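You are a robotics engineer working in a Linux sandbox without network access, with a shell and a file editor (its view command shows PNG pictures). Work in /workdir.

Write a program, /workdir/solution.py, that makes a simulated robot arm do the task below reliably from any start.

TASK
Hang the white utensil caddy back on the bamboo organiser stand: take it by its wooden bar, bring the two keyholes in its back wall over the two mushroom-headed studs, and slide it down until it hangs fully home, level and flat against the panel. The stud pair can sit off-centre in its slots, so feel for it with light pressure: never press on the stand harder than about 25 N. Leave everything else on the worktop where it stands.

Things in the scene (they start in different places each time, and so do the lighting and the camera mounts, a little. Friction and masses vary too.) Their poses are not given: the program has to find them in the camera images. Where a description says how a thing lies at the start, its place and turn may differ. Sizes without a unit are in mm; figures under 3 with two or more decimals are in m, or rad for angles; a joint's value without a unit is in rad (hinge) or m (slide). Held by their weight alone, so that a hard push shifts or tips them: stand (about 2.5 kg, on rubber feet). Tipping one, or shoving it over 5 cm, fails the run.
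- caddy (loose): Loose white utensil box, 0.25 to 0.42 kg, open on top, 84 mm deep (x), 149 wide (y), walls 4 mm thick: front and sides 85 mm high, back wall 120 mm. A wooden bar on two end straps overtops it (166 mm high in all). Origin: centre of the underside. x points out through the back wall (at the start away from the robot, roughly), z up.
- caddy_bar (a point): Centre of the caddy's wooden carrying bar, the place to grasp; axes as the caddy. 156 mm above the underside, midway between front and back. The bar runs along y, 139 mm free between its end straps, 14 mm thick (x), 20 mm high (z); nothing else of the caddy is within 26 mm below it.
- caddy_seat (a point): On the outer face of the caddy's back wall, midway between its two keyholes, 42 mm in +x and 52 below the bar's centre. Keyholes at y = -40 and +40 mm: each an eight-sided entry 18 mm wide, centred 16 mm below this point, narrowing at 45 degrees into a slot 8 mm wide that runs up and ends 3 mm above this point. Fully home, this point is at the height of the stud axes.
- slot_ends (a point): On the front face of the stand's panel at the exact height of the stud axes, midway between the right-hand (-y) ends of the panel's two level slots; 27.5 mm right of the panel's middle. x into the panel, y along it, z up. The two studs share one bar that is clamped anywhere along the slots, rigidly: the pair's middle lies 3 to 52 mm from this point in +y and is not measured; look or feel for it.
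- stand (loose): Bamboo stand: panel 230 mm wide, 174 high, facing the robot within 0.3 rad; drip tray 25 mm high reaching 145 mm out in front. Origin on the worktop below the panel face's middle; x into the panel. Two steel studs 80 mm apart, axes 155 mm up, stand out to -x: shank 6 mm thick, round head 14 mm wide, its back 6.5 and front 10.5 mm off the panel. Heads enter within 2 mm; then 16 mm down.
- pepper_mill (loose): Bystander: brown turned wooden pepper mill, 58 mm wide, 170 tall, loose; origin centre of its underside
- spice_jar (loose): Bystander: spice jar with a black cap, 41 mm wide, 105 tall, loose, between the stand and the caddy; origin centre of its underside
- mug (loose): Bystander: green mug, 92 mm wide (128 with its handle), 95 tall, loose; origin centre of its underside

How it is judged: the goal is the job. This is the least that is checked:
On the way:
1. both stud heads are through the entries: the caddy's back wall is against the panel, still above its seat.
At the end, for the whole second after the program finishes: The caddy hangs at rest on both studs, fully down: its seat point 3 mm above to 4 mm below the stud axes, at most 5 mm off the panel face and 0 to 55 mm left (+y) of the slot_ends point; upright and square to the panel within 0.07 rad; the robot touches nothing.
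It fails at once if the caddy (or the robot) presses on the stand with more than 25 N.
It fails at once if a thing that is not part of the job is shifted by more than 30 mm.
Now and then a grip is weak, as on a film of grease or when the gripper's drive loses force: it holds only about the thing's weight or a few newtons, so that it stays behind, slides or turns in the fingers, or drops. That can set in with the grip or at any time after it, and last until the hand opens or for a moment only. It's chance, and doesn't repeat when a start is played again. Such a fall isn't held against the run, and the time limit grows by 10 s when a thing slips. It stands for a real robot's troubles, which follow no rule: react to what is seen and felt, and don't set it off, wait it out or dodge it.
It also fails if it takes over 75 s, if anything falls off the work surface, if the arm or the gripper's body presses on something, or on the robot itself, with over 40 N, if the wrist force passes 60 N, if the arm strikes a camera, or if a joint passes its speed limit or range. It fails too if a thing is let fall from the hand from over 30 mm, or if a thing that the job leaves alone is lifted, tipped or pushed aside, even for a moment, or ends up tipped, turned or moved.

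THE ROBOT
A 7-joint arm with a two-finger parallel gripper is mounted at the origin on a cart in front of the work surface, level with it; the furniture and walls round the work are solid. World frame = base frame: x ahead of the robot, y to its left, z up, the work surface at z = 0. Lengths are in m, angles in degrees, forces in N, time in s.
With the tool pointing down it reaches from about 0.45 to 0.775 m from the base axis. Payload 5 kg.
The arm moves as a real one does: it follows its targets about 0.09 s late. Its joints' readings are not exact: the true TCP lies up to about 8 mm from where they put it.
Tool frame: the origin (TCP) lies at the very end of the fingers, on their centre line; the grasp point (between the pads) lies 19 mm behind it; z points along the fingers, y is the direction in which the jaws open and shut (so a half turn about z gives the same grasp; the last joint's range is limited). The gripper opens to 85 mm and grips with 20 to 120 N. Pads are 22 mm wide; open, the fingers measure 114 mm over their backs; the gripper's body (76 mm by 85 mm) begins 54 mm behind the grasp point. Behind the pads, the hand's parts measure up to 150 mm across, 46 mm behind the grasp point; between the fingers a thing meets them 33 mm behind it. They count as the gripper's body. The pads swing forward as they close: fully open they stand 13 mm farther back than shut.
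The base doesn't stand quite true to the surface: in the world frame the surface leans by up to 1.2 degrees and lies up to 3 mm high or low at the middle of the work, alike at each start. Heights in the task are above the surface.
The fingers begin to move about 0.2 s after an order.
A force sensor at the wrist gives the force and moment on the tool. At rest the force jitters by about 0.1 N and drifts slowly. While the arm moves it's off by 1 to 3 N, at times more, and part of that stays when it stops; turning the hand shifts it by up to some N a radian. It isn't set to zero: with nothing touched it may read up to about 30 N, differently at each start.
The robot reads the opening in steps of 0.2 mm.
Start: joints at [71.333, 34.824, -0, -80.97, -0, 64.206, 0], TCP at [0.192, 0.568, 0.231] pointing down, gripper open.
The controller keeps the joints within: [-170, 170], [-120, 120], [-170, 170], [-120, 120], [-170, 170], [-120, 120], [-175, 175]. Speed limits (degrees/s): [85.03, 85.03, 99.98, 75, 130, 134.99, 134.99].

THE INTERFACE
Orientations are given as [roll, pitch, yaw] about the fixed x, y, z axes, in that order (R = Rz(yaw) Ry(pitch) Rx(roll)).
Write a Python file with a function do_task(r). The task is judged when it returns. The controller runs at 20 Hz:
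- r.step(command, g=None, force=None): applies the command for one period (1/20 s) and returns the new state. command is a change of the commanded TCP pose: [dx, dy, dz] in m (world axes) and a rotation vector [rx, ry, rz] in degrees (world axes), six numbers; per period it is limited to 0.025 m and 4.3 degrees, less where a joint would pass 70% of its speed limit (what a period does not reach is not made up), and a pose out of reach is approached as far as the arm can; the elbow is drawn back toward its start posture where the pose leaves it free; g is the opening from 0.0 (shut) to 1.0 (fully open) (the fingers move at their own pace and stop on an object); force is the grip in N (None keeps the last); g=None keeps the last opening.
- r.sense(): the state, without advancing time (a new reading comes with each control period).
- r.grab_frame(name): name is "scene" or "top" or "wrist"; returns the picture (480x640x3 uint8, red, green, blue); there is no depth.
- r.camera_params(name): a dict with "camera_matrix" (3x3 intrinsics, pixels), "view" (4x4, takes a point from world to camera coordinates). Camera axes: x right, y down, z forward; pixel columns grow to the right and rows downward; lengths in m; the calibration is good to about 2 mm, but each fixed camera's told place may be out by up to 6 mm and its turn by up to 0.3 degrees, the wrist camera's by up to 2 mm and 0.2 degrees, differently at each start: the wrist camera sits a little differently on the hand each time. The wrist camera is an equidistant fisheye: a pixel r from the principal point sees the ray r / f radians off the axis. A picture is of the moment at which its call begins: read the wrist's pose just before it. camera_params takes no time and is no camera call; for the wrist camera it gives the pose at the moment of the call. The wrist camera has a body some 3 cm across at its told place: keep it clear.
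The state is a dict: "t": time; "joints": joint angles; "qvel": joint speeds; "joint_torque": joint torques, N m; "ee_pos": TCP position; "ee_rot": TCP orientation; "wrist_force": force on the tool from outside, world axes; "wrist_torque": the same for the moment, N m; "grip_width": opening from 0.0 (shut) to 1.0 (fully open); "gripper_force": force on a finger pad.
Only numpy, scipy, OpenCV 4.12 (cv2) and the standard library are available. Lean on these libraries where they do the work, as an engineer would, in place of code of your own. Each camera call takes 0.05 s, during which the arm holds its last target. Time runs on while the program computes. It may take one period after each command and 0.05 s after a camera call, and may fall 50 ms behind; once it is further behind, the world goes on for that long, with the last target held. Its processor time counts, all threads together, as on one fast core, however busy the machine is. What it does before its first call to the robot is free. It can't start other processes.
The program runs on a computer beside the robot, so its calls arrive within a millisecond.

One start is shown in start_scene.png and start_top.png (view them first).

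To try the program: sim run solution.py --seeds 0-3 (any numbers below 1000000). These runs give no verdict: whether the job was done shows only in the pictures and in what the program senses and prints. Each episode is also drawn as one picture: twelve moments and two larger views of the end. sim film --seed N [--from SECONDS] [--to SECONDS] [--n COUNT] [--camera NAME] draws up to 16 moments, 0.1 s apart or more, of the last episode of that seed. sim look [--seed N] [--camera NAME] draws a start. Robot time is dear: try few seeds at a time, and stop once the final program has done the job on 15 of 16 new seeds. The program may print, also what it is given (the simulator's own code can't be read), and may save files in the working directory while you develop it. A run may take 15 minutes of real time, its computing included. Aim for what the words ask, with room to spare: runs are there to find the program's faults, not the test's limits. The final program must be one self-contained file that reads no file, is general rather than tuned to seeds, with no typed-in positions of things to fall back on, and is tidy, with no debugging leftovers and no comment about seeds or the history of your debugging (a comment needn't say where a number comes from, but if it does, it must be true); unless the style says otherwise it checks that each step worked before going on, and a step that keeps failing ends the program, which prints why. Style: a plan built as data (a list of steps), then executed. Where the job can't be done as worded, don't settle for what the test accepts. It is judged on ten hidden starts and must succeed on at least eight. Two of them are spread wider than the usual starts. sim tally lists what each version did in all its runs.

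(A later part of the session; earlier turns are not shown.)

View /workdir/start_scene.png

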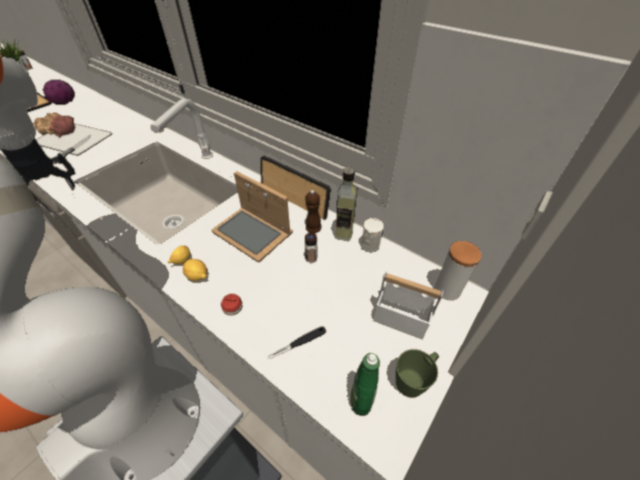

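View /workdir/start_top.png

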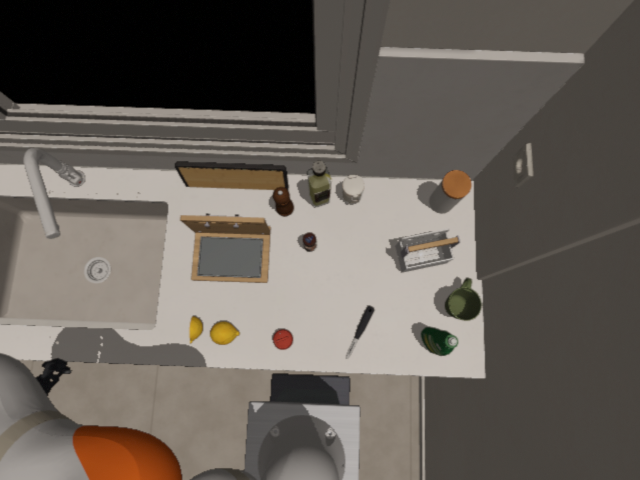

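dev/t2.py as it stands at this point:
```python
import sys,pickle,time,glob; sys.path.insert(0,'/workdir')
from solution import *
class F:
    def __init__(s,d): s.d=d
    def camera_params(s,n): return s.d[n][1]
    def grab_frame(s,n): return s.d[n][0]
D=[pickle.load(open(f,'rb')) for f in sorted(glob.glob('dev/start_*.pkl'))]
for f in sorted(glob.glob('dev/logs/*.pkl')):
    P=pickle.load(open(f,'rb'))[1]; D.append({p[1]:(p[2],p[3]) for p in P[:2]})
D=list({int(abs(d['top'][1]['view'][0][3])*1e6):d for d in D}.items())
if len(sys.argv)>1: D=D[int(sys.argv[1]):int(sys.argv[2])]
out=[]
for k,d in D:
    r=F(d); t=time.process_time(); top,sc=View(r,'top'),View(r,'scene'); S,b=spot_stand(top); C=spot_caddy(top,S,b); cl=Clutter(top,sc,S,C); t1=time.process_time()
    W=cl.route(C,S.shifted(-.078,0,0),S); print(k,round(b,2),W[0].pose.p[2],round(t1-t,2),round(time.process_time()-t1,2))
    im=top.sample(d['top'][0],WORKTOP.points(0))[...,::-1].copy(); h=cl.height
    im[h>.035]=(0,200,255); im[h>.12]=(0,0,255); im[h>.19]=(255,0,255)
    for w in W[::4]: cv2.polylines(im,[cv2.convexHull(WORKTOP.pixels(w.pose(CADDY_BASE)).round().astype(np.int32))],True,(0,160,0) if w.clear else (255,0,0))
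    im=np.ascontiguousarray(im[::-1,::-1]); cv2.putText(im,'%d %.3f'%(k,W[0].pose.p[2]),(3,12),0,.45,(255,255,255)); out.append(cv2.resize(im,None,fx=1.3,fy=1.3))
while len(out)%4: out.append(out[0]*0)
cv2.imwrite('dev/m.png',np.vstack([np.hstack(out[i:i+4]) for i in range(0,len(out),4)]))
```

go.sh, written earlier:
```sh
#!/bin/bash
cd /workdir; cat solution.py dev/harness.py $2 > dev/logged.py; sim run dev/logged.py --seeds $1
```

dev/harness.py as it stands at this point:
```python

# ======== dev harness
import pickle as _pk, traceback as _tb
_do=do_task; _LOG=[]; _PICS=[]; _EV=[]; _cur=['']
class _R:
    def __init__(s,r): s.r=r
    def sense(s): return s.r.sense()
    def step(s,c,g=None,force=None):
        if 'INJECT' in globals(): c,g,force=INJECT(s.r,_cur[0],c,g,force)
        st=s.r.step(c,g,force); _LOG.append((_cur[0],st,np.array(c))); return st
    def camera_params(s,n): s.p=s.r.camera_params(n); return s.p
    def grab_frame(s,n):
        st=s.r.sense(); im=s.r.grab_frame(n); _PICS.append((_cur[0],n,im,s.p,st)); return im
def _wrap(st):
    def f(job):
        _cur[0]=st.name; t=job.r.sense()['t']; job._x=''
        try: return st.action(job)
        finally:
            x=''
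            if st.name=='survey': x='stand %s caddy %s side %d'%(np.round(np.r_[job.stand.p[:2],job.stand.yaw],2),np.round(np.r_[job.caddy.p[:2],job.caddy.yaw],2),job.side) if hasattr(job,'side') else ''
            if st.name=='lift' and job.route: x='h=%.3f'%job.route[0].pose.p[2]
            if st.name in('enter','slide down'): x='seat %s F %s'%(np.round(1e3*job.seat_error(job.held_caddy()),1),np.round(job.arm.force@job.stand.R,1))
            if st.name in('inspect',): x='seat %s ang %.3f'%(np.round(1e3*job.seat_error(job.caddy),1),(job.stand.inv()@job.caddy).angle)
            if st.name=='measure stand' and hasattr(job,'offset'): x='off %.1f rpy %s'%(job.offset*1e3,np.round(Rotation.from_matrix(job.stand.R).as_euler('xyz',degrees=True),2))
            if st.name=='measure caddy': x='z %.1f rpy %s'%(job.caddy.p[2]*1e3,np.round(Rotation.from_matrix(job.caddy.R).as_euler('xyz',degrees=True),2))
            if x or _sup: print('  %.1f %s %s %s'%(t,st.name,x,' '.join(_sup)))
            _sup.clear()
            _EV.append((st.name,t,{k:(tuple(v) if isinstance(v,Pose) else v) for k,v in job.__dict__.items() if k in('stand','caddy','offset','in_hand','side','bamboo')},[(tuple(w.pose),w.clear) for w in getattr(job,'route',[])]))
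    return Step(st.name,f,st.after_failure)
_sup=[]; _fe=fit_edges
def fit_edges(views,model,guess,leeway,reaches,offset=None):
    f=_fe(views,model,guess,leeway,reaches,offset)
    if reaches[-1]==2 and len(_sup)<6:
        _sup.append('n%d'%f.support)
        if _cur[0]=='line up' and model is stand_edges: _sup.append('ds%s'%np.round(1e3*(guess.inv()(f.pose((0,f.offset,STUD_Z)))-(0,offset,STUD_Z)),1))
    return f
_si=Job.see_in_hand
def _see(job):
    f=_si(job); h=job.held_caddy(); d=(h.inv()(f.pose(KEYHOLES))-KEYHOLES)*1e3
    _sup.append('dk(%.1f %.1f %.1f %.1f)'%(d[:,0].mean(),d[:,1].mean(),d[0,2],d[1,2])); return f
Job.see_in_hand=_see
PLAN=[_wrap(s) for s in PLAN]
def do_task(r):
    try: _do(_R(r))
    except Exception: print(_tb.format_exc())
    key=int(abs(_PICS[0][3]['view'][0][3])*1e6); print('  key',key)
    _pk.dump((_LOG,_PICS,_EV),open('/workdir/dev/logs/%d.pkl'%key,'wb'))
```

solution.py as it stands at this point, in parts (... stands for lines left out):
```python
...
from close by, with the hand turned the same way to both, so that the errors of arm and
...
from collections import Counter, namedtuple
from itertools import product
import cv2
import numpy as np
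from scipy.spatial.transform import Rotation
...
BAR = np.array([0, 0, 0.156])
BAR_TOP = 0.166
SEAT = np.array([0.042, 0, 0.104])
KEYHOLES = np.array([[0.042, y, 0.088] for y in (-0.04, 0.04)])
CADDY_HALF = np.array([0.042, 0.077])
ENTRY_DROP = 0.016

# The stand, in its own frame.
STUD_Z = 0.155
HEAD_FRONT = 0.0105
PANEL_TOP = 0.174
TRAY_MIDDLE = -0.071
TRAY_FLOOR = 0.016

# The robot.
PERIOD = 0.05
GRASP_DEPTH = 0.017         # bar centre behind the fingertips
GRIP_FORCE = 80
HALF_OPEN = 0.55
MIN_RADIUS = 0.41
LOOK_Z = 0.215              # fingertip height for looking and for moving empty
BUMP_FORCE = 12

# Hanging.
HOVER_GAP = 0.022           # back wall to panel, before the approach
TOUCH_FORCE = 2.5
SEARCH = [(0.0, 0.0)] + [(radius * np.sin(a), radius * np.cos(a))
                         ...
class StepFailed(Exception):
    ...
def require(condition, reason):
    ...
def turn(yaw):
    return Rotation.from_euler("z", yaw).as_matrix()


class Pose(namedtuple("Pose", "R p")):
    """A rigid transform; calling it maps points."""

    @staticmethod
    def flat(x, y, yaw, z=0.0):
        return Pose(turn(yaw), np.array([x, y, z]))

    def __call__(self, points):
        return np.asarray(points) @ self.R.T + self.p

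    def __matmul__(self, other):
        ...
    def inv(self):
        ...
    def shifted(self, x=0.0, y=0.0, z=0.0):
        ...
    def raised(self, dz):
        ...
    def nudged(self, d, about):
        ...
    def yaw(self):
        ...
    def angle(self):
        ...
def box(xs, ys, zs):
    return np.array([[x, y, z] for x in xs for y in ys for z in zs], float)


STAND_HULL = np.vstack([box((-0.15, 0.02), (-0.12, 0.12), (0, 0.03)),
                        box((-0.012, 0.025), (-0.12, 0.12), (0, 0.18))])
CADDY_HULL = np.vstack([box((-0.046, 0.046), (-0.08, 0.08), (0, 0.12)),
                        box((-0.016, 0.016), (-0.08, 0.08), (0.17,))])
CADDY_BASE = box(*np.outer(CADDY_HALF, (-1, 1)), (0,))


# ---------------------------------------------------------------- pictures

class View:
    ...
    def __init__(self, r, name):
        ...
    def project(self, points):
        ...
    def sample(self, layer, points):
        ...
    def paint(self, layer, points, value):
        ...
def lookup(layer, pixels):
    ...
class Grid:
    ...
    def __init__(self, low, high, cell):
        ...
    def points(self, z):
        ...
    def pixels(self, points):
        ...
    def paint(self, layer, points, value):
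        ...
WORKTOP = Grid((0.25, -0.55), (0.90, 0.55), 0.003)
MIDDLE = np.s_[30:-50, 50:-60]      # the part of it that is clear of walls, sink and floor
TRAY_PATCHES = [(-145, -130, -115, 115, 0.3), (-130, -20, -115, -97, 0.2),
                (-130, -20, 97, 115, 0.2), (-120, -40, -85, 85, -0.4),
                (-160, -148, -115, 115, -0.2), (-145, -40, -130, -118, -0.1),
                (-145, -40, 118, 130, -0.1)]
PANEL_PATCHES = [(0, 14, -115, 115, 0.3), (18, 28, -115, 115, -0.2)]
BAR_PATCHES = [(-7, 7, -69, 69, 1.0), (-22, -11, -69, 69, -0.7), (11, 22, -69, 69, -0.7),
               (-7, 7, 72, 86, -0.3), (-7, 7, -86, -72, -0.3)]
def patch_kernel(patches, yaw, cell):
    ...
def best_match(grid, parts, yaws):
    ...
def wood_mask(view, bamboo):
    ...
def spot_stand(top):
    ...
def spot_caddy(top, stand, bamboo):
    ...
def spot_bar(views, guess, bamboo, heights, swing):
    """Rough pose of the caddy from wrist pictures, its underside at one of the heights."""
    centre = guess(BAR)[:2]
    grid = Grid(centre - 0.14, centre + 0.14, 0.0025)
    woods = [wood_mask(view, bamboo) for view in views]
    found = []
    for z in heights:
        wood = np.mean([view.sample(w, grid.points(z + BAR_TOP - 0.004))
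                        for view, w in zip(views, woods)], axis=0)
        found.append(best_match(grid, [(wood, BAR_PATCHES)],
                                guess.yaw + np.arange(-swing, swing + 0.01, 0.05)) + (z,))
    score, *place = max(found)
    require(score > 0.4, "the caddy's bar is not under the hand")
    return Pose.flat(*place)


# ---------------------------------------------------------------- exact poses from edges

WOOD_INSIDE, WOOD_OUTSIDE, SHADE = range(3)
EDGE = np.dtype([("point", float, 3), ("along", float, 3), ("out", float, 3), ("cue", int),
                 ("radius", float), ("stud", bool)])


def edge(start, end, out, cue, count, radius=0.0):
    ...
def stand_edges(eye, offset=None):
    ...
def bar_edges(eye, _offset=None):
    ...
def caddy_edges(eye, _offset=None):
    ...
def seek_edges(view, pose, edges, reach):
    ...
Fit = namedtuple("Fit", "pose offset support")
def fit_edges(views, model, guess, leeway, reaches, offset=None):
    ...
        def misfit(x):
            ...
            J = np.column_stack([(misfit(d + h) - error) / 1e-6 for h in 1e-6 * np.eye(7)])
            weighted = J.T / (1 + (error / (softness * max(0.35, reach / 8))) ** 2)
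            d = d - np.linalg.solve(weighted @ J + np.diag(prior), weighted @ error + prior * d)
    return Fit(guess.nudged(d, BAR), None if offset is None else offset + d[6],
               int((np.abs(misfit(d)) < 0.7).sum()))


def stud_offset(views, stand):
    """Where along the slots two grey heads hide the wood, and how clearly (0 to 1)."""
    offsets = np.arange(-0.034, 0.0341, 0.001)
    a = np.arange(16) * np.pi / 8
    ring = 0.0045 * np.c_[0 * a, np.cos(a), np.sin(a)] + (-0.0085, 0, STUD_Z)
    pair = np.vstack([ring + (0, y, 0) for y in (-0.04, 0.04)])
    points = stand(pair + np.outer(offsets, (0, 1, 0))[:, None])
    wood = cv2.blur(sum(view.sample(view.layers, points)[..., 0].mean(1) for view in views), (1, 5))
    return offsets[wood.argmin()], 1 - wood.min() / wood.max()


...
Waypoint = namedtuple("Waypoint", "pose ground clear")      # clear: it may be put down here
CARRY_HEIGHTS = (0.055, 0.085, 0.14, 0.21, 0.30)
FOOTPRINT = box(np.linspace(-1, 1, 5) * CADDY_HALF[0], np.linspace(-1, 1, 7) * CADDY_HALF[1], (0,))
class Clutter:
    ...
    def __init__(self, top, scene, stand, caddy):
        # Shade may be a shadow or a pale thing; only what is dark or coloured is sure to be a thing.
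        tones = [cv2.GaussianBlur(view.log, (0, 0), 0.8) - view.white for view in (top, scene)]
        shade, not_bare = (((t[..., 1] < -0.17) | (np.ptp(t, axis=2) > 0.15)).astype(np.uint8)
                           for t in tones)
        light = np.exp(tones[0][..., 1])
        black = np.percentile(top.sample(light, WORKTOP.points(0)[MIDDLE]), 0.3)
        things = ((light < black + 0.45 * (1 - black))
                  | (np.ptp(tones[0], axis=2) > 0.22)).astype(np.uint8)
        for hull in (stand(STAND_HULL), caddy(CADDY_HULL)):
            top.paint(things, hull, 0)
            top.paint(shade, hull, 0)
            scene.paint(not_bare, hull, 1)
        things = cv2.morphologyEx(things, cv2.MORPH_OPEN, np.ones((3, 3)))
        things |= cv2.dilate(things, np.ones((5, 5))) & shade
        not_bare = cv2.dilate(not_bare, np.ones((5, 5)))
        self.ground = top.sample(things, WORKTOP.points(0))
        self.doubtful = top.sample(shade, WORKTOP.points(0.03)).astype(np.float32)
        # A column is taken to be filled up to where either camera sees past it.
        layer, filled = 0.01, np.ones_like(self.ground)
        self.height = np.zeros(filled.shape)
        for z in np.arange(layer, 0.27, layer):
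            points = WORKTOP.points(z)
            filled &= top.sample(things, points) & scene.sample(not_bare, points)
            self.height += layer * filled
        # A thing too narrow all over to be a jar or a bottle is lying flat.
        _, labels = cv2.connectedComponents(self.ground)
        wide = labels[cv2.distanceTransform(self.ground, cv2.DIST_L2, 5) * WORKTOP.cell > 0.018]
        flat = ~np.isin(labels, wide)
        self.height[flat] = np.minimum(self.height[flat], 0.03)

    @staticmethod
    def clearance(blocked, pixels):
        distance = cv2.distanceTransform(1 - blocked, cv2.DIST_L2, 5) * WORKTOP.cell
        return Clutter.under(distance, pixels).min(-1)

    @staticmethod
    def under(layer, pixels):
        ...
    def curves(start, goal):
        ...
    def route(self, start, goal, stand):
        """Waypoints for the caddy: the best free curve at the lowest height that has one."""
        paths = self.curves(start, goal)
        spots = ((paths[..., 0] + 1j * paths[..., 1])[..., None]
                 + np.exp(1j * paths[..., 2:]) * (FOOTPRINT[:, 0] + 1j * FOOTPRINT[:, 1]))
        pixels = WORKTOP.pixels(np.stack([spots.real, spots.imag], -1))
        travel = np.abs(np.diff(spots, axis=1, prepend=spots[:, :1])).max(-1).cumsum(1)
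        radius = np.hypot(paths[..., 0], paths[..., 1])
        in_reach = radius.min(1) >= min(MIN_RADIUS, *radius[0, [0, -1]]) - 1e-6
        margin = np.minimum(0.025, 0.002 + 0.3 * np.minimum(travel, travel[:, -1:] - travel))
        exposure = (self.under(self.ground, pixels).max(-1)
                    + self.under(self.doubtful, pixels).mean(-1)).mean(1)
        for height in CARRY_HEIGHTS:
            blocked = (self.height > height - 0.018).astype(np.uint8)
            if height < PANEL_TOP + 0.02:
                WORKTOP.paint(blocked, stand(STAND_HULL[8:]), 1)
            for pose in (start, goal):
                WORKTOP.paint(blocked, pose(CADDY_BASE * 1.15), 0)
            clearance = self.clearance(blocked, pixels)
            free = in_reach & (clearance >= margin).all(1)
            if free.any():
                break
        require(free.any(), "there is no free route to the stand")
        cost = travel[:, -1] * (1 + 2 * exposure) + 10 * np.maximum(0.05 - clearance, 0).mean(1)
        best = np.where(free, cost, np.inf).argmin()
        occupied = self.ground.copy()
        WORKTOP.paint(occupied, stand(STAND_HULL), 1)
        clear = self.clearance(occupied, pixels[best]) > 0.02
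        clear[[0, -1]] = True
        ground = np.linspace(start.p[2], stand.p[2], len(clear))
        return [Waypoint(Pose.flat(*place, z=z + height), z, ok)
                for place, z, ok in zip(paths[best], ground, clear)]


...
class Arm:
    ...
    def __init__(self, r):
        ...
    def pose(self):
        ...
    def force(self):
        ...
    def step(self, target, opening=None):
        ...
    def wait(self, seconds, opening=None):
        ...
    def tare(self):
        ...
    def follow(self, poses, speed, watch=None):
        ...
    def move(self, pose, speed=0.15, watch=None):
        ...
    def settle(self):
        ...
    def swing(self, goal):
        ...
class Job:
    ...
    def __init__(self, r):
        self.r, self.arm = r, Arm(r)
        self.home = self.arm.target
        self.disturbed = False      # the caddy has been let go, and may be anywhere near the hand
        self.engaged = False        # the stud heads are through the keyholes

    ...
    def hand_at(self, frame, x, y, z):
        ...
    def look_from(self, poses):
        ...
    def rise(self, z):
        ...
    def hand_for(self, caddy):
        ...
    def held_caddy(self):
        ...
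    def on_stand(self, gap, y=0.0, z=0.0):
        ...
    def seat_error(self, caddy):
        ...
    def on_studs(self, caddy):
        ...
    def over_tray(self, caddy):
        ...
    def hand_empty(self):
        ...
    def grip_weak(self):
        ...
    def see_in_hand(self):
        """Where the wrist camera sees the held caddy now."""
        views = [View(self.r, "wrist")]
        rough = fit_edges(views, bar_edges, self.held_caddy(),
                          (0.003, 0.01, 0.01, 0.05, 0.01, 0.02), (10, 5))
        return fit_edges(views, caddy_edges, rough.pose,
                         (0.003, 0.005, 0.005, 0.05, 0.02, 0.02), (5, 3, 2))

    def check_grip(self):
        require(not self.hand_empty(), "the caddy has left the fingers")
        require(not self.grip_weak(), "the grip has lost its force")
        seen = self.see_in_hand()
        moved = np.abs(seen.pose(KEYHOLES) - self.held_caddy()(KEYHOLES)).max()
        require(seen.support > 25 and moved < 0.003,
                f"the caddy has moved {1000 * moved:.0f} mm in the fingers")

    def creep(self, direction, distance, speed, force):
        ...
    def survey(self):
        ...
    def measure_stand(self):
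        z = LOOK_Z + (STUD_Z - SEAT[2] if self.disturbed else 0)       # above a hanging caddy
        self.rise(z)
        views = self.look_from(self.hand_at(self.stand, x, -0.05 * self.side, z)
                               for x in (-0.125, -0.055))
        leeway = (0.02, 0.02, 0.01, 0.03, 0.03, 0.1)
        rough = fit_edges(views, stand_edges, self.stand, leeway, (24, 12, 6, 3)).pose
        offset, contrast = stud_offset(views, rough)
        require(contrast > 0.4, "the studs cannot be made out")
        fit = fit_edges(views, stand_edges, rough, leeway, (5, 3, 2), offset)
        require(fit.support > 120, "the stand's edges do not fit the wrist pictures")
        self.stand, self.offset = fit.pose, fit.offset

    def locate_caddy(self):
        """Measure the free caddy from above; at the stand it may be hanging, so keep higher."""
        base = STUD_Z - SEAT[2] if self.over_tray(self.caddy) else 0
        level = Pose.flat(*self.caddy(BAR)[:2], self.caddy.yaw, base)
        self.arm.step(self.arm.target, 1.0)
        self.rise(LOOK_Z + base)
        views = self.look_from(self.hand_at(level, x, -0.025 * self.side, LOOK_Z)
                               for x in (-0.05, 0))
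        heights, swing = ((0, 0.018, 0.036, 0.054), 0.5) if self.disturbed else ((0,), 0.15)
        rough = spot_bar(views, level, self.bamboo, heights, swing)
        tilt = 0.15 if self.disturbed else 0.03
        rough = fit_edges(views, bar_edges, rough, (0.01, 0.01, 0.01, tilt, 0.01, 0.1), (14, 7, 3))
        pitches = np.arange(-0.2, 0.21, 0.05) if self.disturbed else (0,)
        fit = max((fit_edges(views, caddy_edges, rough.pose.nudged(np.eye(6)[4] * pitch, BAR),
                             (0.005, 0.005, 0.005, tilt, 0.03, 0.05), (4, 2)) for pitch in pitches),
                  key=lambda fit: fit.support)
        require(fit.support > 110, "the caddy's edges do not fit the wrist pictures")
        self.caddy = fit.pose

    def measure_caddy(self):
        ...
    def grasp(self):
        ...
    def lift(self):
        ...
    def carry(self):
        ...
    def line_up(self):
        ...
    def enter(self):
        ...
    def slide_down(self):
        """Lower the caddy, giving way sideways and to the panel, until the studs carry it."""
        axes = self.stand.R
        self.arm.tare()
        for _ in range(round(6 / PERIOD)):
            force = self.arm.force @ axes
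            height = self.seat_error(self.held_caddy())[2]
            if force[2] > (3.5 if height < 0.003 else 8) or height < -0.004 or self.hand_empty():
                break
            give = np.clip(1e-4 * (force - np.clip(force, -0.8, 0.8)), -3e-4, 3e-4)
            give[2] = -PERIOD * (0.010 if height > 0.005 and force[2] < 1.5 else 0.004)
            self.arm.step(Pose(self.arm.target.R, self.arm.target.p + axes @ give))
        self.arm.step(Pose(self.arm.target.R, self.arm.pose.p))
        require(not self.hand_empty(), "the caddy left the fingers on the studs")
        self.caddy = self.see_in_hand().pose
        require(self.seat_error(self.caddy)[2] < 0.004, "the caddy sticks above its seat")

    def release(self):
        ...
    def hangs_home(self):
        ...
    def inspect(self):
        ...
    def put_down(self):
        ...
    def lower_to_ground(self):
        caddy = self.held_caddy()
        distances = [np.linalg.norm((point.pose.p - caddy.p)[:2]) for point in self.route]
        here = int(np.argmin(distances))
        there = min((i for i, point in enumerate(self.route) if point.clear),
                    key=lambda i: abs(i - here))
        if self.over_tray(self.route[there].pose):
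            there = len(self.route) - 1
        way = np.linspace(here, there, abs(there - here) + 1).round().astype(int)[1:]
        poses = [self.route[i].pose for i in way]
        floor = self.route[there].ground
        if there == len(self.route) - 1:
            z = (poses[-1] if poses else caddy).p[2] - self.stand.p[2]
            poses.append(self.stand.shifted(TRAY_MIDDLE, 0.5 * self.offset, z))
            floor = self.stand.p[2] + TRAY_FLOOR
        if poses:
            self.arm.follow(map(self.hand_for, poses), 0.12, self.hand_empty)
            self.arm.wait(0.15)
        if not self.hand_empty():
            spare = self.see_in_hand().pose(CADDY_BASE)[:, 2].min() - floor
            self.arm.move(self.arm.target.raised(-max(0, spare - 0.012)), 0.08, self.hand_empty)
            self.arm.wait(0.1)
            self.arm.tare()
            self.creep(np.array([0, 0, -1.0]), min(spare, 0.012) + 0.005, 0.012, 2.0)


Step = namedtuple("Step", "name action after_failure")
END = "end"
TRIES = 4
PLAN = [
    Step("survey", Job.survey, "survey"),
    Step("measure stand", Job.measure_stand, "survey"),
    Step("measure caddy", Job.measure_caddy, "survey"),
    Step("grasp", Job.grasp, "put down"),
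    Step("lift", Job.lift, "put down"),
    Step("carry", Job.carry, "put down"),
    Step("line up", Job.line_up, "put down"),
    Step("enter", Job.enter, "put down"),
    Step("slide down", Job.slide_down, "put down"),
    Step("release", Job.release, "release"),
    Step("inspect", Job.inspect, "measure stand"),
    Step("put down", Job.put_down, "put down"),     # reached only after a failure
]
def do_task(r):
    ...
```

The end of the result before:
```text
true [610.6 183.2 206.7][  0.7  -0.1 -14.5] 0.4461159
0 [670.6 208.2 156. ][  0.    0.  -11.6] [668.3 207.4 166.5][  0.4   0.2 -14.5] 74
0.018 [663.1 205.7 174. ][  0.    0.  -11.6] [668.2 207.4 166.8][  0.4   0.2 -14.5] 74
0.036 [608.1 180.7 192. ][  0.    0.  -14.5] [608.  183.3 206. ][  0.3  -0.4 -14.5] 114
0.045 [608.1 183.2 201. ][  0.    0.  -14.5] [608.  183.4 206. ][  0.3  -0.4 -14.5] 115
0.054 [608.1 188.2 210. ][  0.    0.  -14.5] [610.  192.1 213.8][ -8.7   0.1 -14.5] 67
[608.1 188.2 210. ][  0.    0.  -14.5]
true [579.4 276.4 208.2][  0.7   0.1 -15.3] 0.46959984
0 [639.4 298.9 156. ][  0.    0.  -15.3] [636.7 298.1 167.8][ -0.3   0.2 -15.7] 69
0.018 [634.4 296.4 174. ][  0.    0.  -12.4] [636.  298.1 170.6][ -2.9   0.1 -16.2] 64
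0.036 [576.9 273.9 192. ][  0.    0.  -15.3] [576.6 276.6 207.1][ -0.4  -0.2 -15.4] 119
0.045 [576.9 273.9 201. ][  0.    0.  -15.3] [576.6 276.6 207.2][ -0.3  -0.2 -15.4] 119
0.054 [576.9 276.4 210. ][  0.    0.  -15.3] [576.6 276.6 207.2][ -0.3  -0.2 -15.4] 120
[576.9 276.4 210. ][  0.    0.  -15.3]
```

```bash
cd /workdir; python3 - <<'E'
s=open('/workdir/solution.py').read()
def rep(a,b):
    global s
    assert s.count(a)==1,a
    s=s.replace(a,b)
rep('''    """Rough pose of the caddy from wrist pictures, its underside at one of the heights."""''',
    '''    """Rough poses of the caddy from wrist pictures: one for each height of its underside."""''')
a=s.index("        found.append(best_match"); b=s.index("# ---------------------------------------------------------------- exact poses")
s=s[:a]+'''        score, *place = best_match(grid, [(wood, BAR_PATCHES)],
                                   guess.yaw + np.arange(-swing, swing + 0.01, 0.06))
        if score > 0.3:
            found.append(Pose.flat(*place, z=z))
    require(found, "the caddy's bar is not under the hand")
    return found


'''+s[b:]
rep('''def stud_offset(''','''def best_fit(fits):
    return max(fits, key=lambda fit: fit.support)


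def stud_offset(''')
a=s.index("        heights, swing = (("); b=s.index("        require(fit.support > 110")
s=s[:a]+'''        if self.disturbed:      # it may hang, lean on something or have turned as it fell
            heights, swing = (0, 0.015, 0.03, 0.045, 0.06), 0.54
            tilts, pitches = (0.02, 0.15), np.arange(-0.3, 0.31, 0.05)
        else:
            heights, swing, tilts, pitches = (-0.006, 0.003), 0.18, (0.03,), (0,)
        bar = best_fit(fit_edges(views, bar_edges, rough, (0.01, 0.01, 0.01, tilt, 0.01, 0.1),
                                 (14, 7, 3))
                       for rough in spot_bar(views, level, self.bamboo, heights, swing)
                       for tilt in tilts)
        fit = best_fit(fit_edges(views, caddy_edges, bar.pose.nudged((0, 0, 0, 0, pitch, 0), BAR),
                                 (0.005, 0.005, 0.005, 0.05, 0.03, 0.05), (4, 2))
                       for pitch in pitches)
'''+s[b:]
rep("fit.support > 110","fit.support > 140")
a=s.index("        rough = fit_edges(views, bar_edges, self.held_caddy()"); b=s.index("    def check_grip")
s=s[:a]+'''        fits = []
        for slide in (0, 0.006, 0.012, 0.02):
            rough = fit_edges(views, bar_edges, self.held_caddy().raised(-slide),
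                              (0.003, 0.01, 0.01, 0.05, 0.01, 0.02), (10, 5))
            fits.append(fit_edges(views, caddy_edges, rough.pose,
                                  (0.003, 0.005, 0.005, 0.05, 0.02, 0.02), (5, 3, 2)))
            if fits[-1].support >= 62:
                break
        return best_fit(fits)

'''+s[b:]
rep("TRAY_FLOOR = 0.016","TRAY_FLOOR = 0.018")
rep("-max(0, spare - 0.012)), 0.08","-max(0, spare - 0.007)), 0.08")
rep("min(spare, 0.012) + 0.005, 0.012, 2.0)","min(spare, 0.007) - 0.001, 0.006, 2.0)")
rep("(0.010 if height > 0.005 and force[2] < 1.5 else 0.004)","(0.006 if height > 0.003 and force[2] < 1.5 else 0.003)")
rep("(3.5 if height < 0.003 else 8)","(3.0 if height < 0.003 else 6.0)")
rep("round(6 / PERIOD)","round(8 / PERIOD)")
# known studs
rep('''        offset, contrast = stud_offset(views, rough)
        require(contrast > 0.4, "the studs cannot be made out")
''','''        offset = self.offset
        if offset is None:
            offset, contrast = stud_offset(views, rough)
            require(contrast > 0.4, "the studs cannot be made out")
''')
rep('''        self.disturbed = False ''','''        self.offset = None          # the stud pair's middle, along the panel from its centre
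        self.disturbed = False ''')
# clutter
a=s.index("        # A thing too narrow"); b=s.index("    @staticmethod\n    def clearance")
s=s[:a]+'''        # That overrates small things which the scene camera sees against others. Seen from
        # above, a long narrow thing is lying flat, and a compact one is no taller than the jar.
        count, labels = cv2.connectedComponents(self.ground)
        half_width = cv2.distanceTransform(self.ground, cv2.DIST_L2, 5) * WORKTOP.cell
        for label in range(1, count):
            blob = labels == label
            length = max(cv2.minAreaRect(np.argwhere(blob))[1]) * WORKTOP.cell
            if length > 0.085 and half_width[blob].max() < 0.0215:
                self.height[blob] = np.minimum(self.height[blob], 0.03)
            elif length < 0.075:
                self.height[blob] = np.minimum(self.height[blob], JAR_HEIGHT)

'''+s[b:]
rep("# The robot.\n","JAR_HEIGHT = 0.105\n\n# The robot.\n")
rep('''        # Shade may be a shadow''','''        self.stand_seen = stand
        # Shade may be a shadow''')
rep('''        paths = self.curves(start, goal)
''','''        paths = self.curves(start, goal)
        # The map is the fixed cameras'; the stand, seen in both, ties the arm's frame to it.
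        to_map = Pose(np.eye(3), self.stand_seen.p - stand.p)
''')
rep("pixels = WORKTOP.pixels(np.stack([spots.real, spots.imag], -1))","pixels = WORKTOP.pixels(np.stack([spots.real, spots.imag], -1) + to_map.p[:2])")
rep("WORKTOP.paint(blocked, stand(STAND_HULL[8:]), 1)","WORKTOP.paint(blocked, to_map(stand(PANEL_OUTLINE)), 1)")
rep("WORKTOP.paint(blocked, pose(CADDY_BASE * 1.15), 0)","WORKTOP.paint(blocked, to_map(pose(CADDY_BASE * 1.15)), 0)")
rep("WORKTOP.paint(occupied, stand(STAND_HULL), 1)","WORKTOP.paint(occupied, to_map(stand(STAND_HULL)), 1)")
rep("CADDY_HULL = np","PANEL_OUTLINE = np.vstack([box((0, 0.02), (-0.115, 0.115), (0,)),\n                           box((-HEAD_FRONT,), (-0.072, 0.072), (0,))])\nCADDY_HULL = np")
rep("np.minimum(0.025, 0.002","np.minimum(0.018, 0.002")
open('/workdir/solution.py','w').write(s)
E
sed -i "s/hasattr(job,'offset')/job.offset is not None/" dev/harness.py;  OMP_NUM_THREADS=1 python3 dev/t2.py
```

View /workdir/dev/m.png

```text
23452 0.44 0.085 0.67 0.14
27982 0.47 0.055 0.67 0.08
14437 0.52 0.21 0.65 0.1
15670 0.44 0.055 0.64 0.08
2528 0.41 0.055 0.67 0.08
26308 0.43 0.055 0.66 0.07
49816 0.55 0.055 0.65 0.07
57210 0.34 0.055 0.65 0.08
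```

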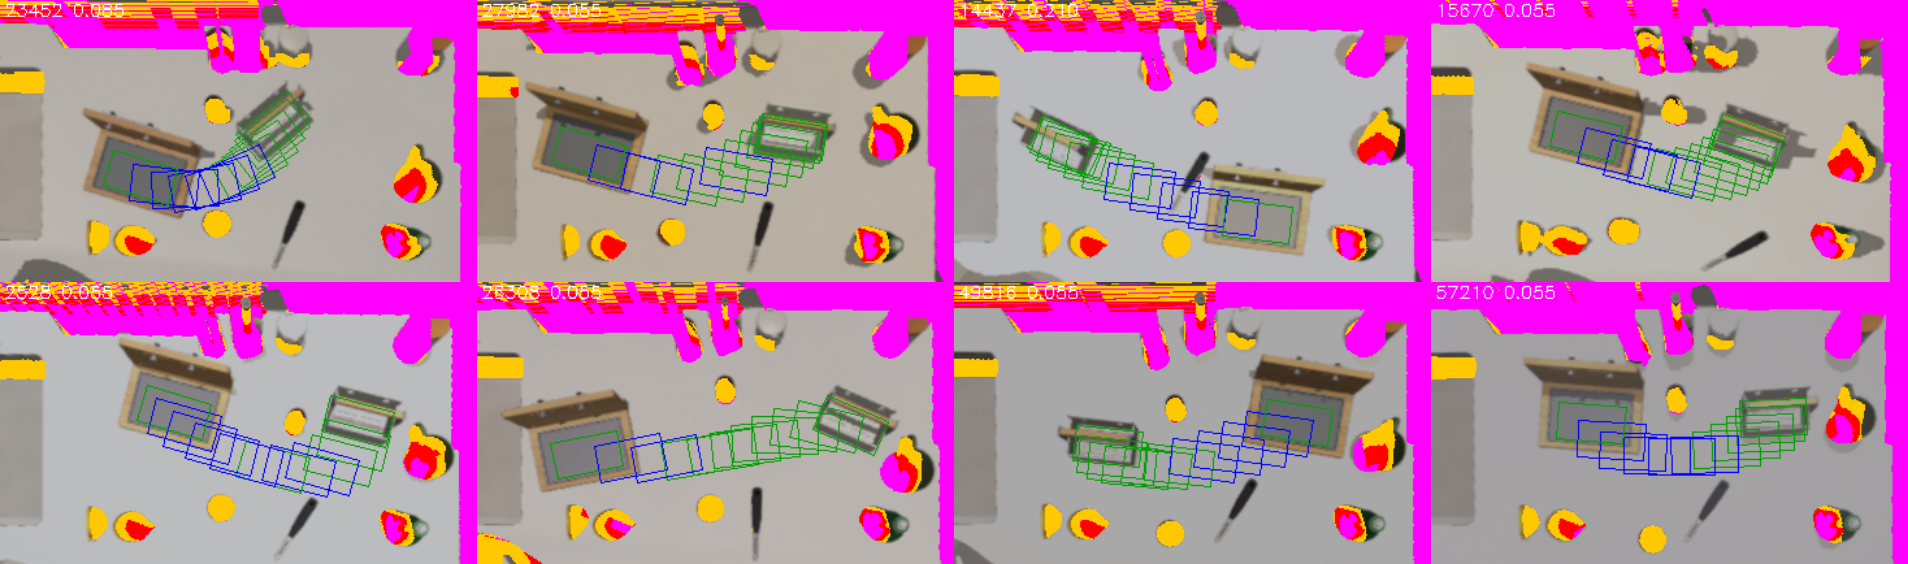

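```bash
cd /workdir; python3 - <<'E'
s=open('/workdir/solution.py').read()
def rep(a,b):
    global s
    assert s.count(a)==1,a
    s=s.replace(a,b)
rep('''        in_reach = radius.min(1) >= min(MIN_RADIUS, *radius[0, [0, -1]]) - 1e-6
''','')
rep('''            free = in_reach & (clearance >= margin).all(1)
''','''            nearest = min(MIN_RADIUS - 0.3 * height, *radius[0, [0, -1]])     # nearer when higher
            free = ((radius > nearest - 1e-6) & (clearance >= margin)).all(1)
''')
rep("MIN_RADIUS = 0.41","MIN_RADIUS = 0.415")
open('/workdir/solution.py','w').write(s)
E
OMP_NUM_THREADS=1 python3 dev/t2.py; cat dev/inj.py > dev/i1.py; cat >> dev/i1.py <<'E'
CASES={23452:('drop','carry',42),27982:('err',(0.0035,-0.002),0),15670:('side','',0),26308:('slide','carry',30),2528:('weak','line up',12),14437:('drop','carry',48)}
_os=Job.on_stand
def _on(j,gap,y=0.,z=0.):
    e=_case()[1] if _case()[0]=='err' else (0,0)
    return _os(j,gap,y+e[0],z+e[1])
Job.on_stand=_on
_ha=Job.hand_at
def _h(j,*a):
    if _case()[0]=='side': j.side=-1
    return _ha(j,*a)
Job.hand_at=_h
E
dev/go.sh 0-5 dev/i1.py
```

```text
23452 0.44 0.085 0.64 0.12
27982 0.47 0.055 0.65 0.07
14437 0.52 0.14 0.64 0.1
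15670 0.44 0.055 0.65 0.07
2528 0.41 0.055 0.64 0.07
26308 0.43 0.055 0.65 0.07
49816 0.55 0.055 0.66 0.07
57210 0.34 0.055 0.64 0.07
seed 0: ran (60.33 s, 2.03 s of it while the program computed)
  peaks (forces smoothed over 0.04 s; joint_speed as a share of its limit): {'wrist_N': 6.11, 'joint_speed': 0.69}
  printed:
      0.0 survey stand [ 0.57  0.2  -0.28] caddy [ 0.61 -0.08  0.7 ] side 1 
      CASE ('drop', 'carry', 42)
      0.7 measure stand off 20.9 rpy [  0.53   0.32 -16.87] n267
      4.3 measure caddy z -2.3 rpy [ 0.57 -0.23 39.82] n229
      7.2 grasp  n73 n76 dk(0.0 -0.1 0.1 0.3)
      9.6 lift h=0.082 n76 dk(-0.1 -0.1 0.0 0.2)
      inject at 13.6167
    13.9 s, carry: the grip gave way while carrying
      16.0 measure stand off 21.1 rpy [  0.52   0.31 -16.3 ] n265
      18.0 measure caddy z 19.6 rpy [14.87 -5.29  5.9 ] n99 n126 n143 n168 n227 n223
      20.2 grasp  n62
    23.0 s, grasp: the grip has lost its force
      24.7 measure stand off 21.0 rpy [  0.51   0.35 -16.28] n263
      27.9 measure caddy z 19.5 rpy [14.34 -5.33  5.9 ] n77 n114 n144 n142 n264 n266
      30.1 grasp  n64
    32.8 s, grasp: the grip has lost its force
      34.5 measure stand off 21.1 rpy [  0.52   0.38 -16.28] n270
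      37.7 measure caddy z 19.4 rpy [14.45 -5.31  5.85] n92 n86 n155 n148 n264 n263
      40.0 grasp  n60 n82 dk(0.0 1.0 -0.2 -0.1)
      42.7 lift h=0.137 n76 dk(-0.0 0.6 -0.1 -0.3)
      47.2 line up  n82 dk(0.0 0.8 -0.1 -0.1) n112 ds[0.4 0.1 0.3]
      48.9 enter seat [ 0.5 -0.2 15.7] F [-0.1 -0.3  0.2] n82 dk(0.0 0.8 -0.0 -0.0) n79 dk(-0.1 0.8 -0.3 -0.3)
      52.5 slide down seat [ 0.7 -0.1  1. ] F [-0.7  0.3  3.9] n80 dk(0.2 0.8 0.0 -0.1)
      57.1 inspect seat [2.5 0.2 0.6] ang 0.021 n86 n95 n128 n84 n148 n247
    The caddy hangs: its seat is 2.5 mm off the panel, +0.6 mm from the stud axes.
      key 23452
seed 1: ran (37.78 s, 1.02 s of it while the program computed)
  peaks (forces smoothed over 0.04 s; joint_speed as a share of its limit): {'wrist_N': 4.52, 'joint_speed': 0.48}
  printed:
      0.0 survey stand [ 0.62  0.27 -0.28] caddy [ 0.58 -0.18 -0.15] side 1 
      CASE ('err', (0.0035, -0.002), 0)
      0.7 measure stand off 9.2 rpy [  0.49   0.26 -15.26] n272
      4.2 measure caddy z -4.3 rpy [ 1.01  0.37 -8.9 ] n242
      7.7 grasp  n80 n79 dk(-0.0 -0.1 0.2 0.1)
      10.1 lift h=0.049 n80 dk(-0.0 -0.1 0.3 0.1)
      16.2 line up  n78 dk(0.1 0.5 0.1 0.5) n110 ds[-0.   0.3  0. ]
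      17.1 enter seat [ 0.8  1.5 14.8] F [-0.2  0.1  0. ] n77 dk(0.1 0.2 0.4 0.5) n77 dk(-0.2 0.5 -0.1 0.3) n75 dk(0.1 0.5 0.2 0.5) dk(0.1 0.3 0.1 0.3) dk(0.1 0.1 0.4 0.4) dk(-0.2 0.5 -0.1 0.3) dk(0.1 0.5 0.2 0.5) dk(-0.2 0.6 -0.1 0.3) dk(0.1 0.4 0.2 0.5) dk(-0.2 0.5 -0.0 0.4) dk(0.1 0.5 0.1 0.5) dk(-0.2 0.5 -0.1 0.3) dk(0.1 0.5 0.2 0.5) dk(-0.2 0.4 -0.1 0.2)
      29.8 slide down seat [1.  1.5 0.2] F [-0.7 -0.   4.1] n74 dk(0.2 0.4 0.2 0.5)
      34.5 inspect seat [2.8 1.1 0.5] ang 0.021 n82 n113 n108 n98 n153 n259
    The caddy hangs: its seat is 2.8 mm off the panel, +0.5 mm from the stud axes.
      key 27982
seed 2: ran (43.95 s, 2.55 s of it while the program computed)
  peaks (forces smoothed over 0.04 s; joint_speed as a share of its limit): {'wrist_N': 2.31, 'joint_speed': 0.6}
  printed:
      0.0 survey stand [ 0.66  0.17 -0.24] caddy [ 0.57 -0.18 -0.35] side 1 
      CASE ('side', '', 0)
    6.7 s, measure stand: the studs cannot be made out
      6.7 survey stand [ 0.66  0.17 -0.24] caddy [ 0.57 -0.18 -0.35] side 1 
    18.7 s, measure stand: the studs cannot be made out
      18.7 survey stand [ 0.66  0.17 -0.24] caddy [ 0.57 -0.18 -0.35] side 1 
    30.7 s, measure stand: the studs cannot be made out
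      30.7 survey stand [ 0.66  0.17 -0.24] caddy [ 0.57 -0.18 -0.35] side 1 
    42.6 s, measure stand: the studs cannot be made out
    Giving up: the step 'measure stand' has failed 4 times.
      key 15670
seed 3: ran (39.84 s, 1.34 s of it while the program computed)
  peaks (forces smoothed over 0.04 s; joint_speed as a share of its limit): {'wrist_N': 4.46, 'joint_speed': 0.51}
  printed:
      0.0 survey stand [0.58 0.31 0.2 ] caddy [ 0.57 -0.31 -0.4 ] side 1 
      CASE ('slide', 'carry', 30)
      0.7 measure stand off -3.0 rpy [ 0.47  0.14 10.77] n284
      4.2 measure caddy z -6.1 rpy [  0.68   0.6  -24.03] n214
      8.4 grasp  n68 n67 dk(0.1 0.2 0.8 1.0)
      10.8 lift h=0.048 n82 dk(-0.1 0.0 0.6 0.7)
      inject at 13.6167
    13.9 s, carry: the grip gave way while carrying
      13.9 put down  n75 dk(-0.1 0.1 -6.8 -6.8)
      17.7 measure caddy z -3.7 rpy [ 0.71  0.21 -1.82] n83 n106 n95 n124 n126 n223
      19.5 grasp  n74 n71 dk(0.1 0.0 0.8 0.9)
      22.0 lift h=0.050 n74 dk(-0.0 -0.2 0.8 0.7)
      27.5 line up  n79 dk(-0.0 0.1 0.5 0.7) n117 ds[-0.1  0.1  0.1]
      28.4 enter seat [ 1.1 -0.1 15.7] F [ 0.1  0.  -0.2] n80 dk(-0.0 0.0 0.6 0.8) n76 dk(-0.2 0.2 0.1 0.4)
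      31.8 slide down seat [ 1.4 -0.   0.6] F [-0.4  0.2  4.1] n79 dk(0.1 -0.0 0.6 0.6)
      36.6 inspect seat [ 3.  -0.3  0.6] ang 0.024 n84 n121 n112 n110 n156 n243
    The caddy hangs: its seat is 3.0 mm off the panel, +0.6 mm from the stud axes.
      key 26308
seed 4: ran (44.43 s, 1.43 s of it while the program computed)
  peaks (forces smoothed over 0.04 s; joint_speed as a share of its limit): {'wrist_N': 5.63, 'joint_speed': 0.54}
  printed:
      0.0 survey stand [ 0.67  0.13 -0.28] caddy [ 0.58 -0.28 -0.25] side 1 
      CASE ('weak', 'line up', 12)
      0.7 measure stand off 2.4 rpy [  0.73   0.38 -14.55] n261
      5.0 measure caddy z -7.3 rpy [  0.87   0.32 -14.12] n224
      8.2 grasp  n76 n76 dk(-0.0 0.1 -0.5 -0.3)
      10.7 lift h=0.046 n75 dk(-0.0 0.1 -0.5 -0.4)
      inject at 17.5
    17.8 s, line up: the grip has lost its force
      17.8 put down  n80 dk(0.1 0.3 -0.3 0.1)
      22.1 measure stand off 2.4 rpy [  0.75   0.38 -14.54] n266
      24.1 measure caddy z 18.6 rpy [  0.5    0.36 -14.54] n88 n102 n119 n133 n147 n183
      26.1 grasp  n67 n82 dk(0.0 0.4 0.1 0.1)
      28.7 lift h=0.073 n85 dk(-0.0 0.4 -2.6 -2.5)
      30.8 line up  n85 dk(-0.0 0.4 -2.6 -2.5) n107 ds[ 0.2 -0.1  0.4]
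      31.7 enter seat [ 0.7 -0.1 17.8] F [-0.  -0.  -0.1] n84 dk(-0.0 0.5 -2.7 -2.6) n84 dk(-0.2 0.3 -2.7 -2.7) n85 dk(-0.0 0.4 -2.6 -2.6) dk(-0.2 0.3 -2.9 -2.8)
      36.8 slide down seat [ 0.9 -0.   3.6] F [-1.8 -0.2  7.7] n83 dk(0.2 0.3 -2.4 -2.5)
      41.2 inspect seat [ 2.7 -0.1  1. ] ang 0.024 n98 n130 n116 n105 n154 n243
    The caddy hangs: its seat is 2.7 mm off the panel, +1.0 mm from the stud axes.
      key 2528
seed 5: ran (60.68 s, 2.12 s of it while the program computed)
  peaks (forces smoothed over 0.04 s; joint_speed as a share of its limit): {'wrist_N': 4.65, 'joint_speed': 0.43}
  printed:
      0.0 survey stand [ 0.47 -0.16 -0.12] caddy [ 0.56  0.29 -0.45] side 1 
      CASE ('drop', 'carry', 48)
      0.8 measure stand off 23.8 rpy [ 1.01  0.07 -7.79] n279
      6.3 measure caddy z 0.3 rpy [  0.46   0.46 -24.75] n220
      10.2 grasp  n69
    12.6 s, grasp: the grip has lost its force
      14.2 measure caddy z 0.4 rpy [  0.35   0.44 -24.93] n70 n96 n94 n111 n122 n150
      16.2 grasp  n66 n75 dk(0.0 0.3 0.1 -0.1)
      18.6 lift h=0.140 n82 dk(-0.1 0.4 -4.9 -5.0)
    20.3 s, lift: the caddy has moved 5 mm in the fingers
      20.3 put down  n82 dk(-0.1 0.4 -4.9 -5.0)
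      24.7 measure caddy z 0.3 rpy [  0.42   0.44 -25.19] n65 n82 n91 n93 n115 n155
      26.6 grasp  n67 n75 dk(0.0 0.2 0.3 -0.0)
      29.0 lift h=0.139 n77 dk(-0.2 0.2 -0.1 -0.3)
      inject at 34.225
    34.5 s, carry: the grip gave way while carrying
      36.6 measure caddy z -2.1 rpy [ 0.9   0.14 -2.68] n84 n86 n83 n110 n100 n175
      38.7 grasp  n68 n74 dk(-0.0 -0.8 0.8 0.1)
      41.9 lift h=0.136 n78 dk(-0.1 -0.7 0.6 0.0)
      47.1 line up  n80 dk(-0.0 -0.4 0.9 0.6) n86 ds[-1.2 -0.9  0. ]
      48.8 enter seat [ 0.8  0.1 15.7] F [-0.   0.1  0. ] n80 dk(-0.0 -0.4 0.8 0.6) n79 dk(-0.2 -0.4 0.6 0.3)
      52.3 slide down seat [ 0.9  0.  -0.7] F [-0.8 -0.3  5.2] n78 dk(0.1 -0.1 0.7 0.8)
      57.4 inspect seat [ 2.4 -0.4  0.3] ang 0.022 n95 n88 n105 n122 n161 n257
    The caddy hangs: its seat is 2.4 mm off the panel, +0.3 mm from the stud axes.
      key 14437
seed 0 drawn, picture: /workdir/pics/film_24_0.png
seed 1 drawn, picture: /workdir/pics/film_24_1.png
seed 2 drawn, picture: /workdir/pics/film_24_2.png
seed 3 drawn, picture: /workdir/pics/film_24_3.png
seed 4 drawn, picture: /workdir/pics/film_24_4.png
seed 5 drawn, picture: /workdir/pics/film_24_5.png
6 run
```

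```bash
cd /workdir; python3 - <<'E'
import pickle,numpy as np,cv2
L,P,EV=pickle.load(open('dev/logs/15670.pkl','rb')); Q=[p[2][...,::-1] for p in P if p[0]=='measure stand'][:2]
print(np.abs([s['joints'] for n,s,c in L]).max(0).round())
L,P,EV=pickle.load(open('dev/logs/23452.pkl','rb')); G=[p[2][...,::-1] for p in P if p[0]=='grasp'];M=[p[2][...,::-1] for p in P if p[0]=='measure caddy']
cv2.imwrite('dev/m.png',np.vstack([np.hstack(Q+[M[2]]),np.hstack([M[3],G[2],G[3]])]))
for k,ts in(('23452',[(22.0,23.2),(31.9,33),(41.8,42.7)]),('14437',[(11.7,12.8),(17.8,20.4)]),('2528',[(27.9,30.8)])):
  L,P,EV=pickle.load(open('dev/logs/%s.pkl'%k,'rb'))
  for a,b in ts:
    print(k,a,[(round(s['gripper_force']),round(s['grip_width']*85,1)) for n,s,c in L if a<s['t']<b])
E
```

View /workdir/dev/m.png

```text
[ 71.  44.  24.  92.  14.  75. 121.]
23452 22.0 [(0, 46.8), (0, 46.8), (0, 46.8), (0, 46.8), (0, 46.8), (0, 46.8), (0, 46.8), (0, 46.8), (0, 40.8), (0, 33.5), (0, 26.1), (0, 18.7), (80, 12.6), (79, 12.6), (79, 12.6), (79, 12.6), (79, 12.6), (40, 13.2), (10, 13.7), (8, 13.7), (8, 13.7), (8, 13.7), (8, 13.7)]
23452 31.9 [(0, 46.8), (0, 46.8), (0, 46.8), (0, 46.8), (0, 46.8), (0, 46.8), (0, 40.8), (0, 33.5), (0, 26.1), (0, 18.7), (80, 12.6), (78, 12.6), (78, 12.6), (78, 12.6), (78, 12.6), (78, 12.6), (32, 13.4), (27, 13.4), (27, 13.4), (27, 13.4), (27, 13.4)]
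23452 41.8 [(0, 46.8), (0, 46.8), (0, 46.8), (0, 46.8), (0, 40.8), (0, 33.5), (0, 26.1), (0, 18.7), (80, 12.6), (78, 12.6), (78, 12.6), (78, 12.6), (78, 12.6), (78, 12.6), (78, 12.6), (78, 12.6)]
14437 11.7 [(0, 46.8), (0, 46.8), (0, 46.8), (0, 46.8), (0, 40.8), (0, 33.5), (0, 26.1), (0, 18.7), (81, 12.6), (80, 12.6), (80, 12.6), (80, 12.6), (80, 12.6), (60, 12.9), (12, 13.7), (8, 13.9), (8, 13.9), (8, 13.9), (8, 13.9), (8, 13.9)]
14437 17.8 [(0, 46.8), (0, 46.8), (0, 46.8), (0, 40.8), (0, 33.5), (0, 26.1), (0, 18.7), (81, 12.6), (80, 12.6), (80, 12.6), (80, 12.6), (80, 12.6), (80, 12.6), (80, 12.6), (80, 12.6), (80, 12.6), (80, 12.6), (80, 12.6), (80, 12.6), (80, 12.6), (80, 12.6), (80, 12.6), (80, 12.6), (80, 12.6), (80, 12.6), (80, 12.6), (80, 12.6), (80, 12.6), (80, 12.6), (80, 12.6), (80, 12.6), (80, 12.6), (80, 12.6), (80, 12.6), (80, 12.6), (80, 12.6), (80, 12.6), (80, 12.6), (80, 12.6), (80, 12.6), (80, 12.6), (80, 12.6), (44, 13.2), (31, 13.4), (82, 12.2), (82, 12.2), (82, 12.2)]
2528 27.9 [(0, 46.8), (0, 46.8), (0, 46.8), (0, 40.8), (0, 33.5), (0, 26.1), (0, 18.7), (78, 12.7), (78, 12.7), (78, 12.7), (78, 12.7), (78, 12.7), (78, 12.7), (78, 12.7), (78, 12.7), (78, 12.7), (78, 12.7), (78, 12.7), (78, 12.7), (78, 12.7), (78, 12.7), (78, 12.7), (78, 12.7), (78, 12.7), (78, 12.7), (78, 12.7), (78, 12.7), (78, 12.7), (78, 12.7), (78, 12.7), (78, 12.7), (78, 12.7), (78, 12.7), (78, 12.7), (44, 13.2), (32, 13.4), (82, 12.4), (82, 12.4), (82, 12.4), (82, 12.4), (82, 12.4), (82, 12.4), (82, 12.4), (82, 12.4), (82, 12.4), (82, 12.4), (82, 12.4), (82, 12.4), (82, 12.4), (82, 12.4), (82, 12.4), (82, 12.4), (82, 12.4)]
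```

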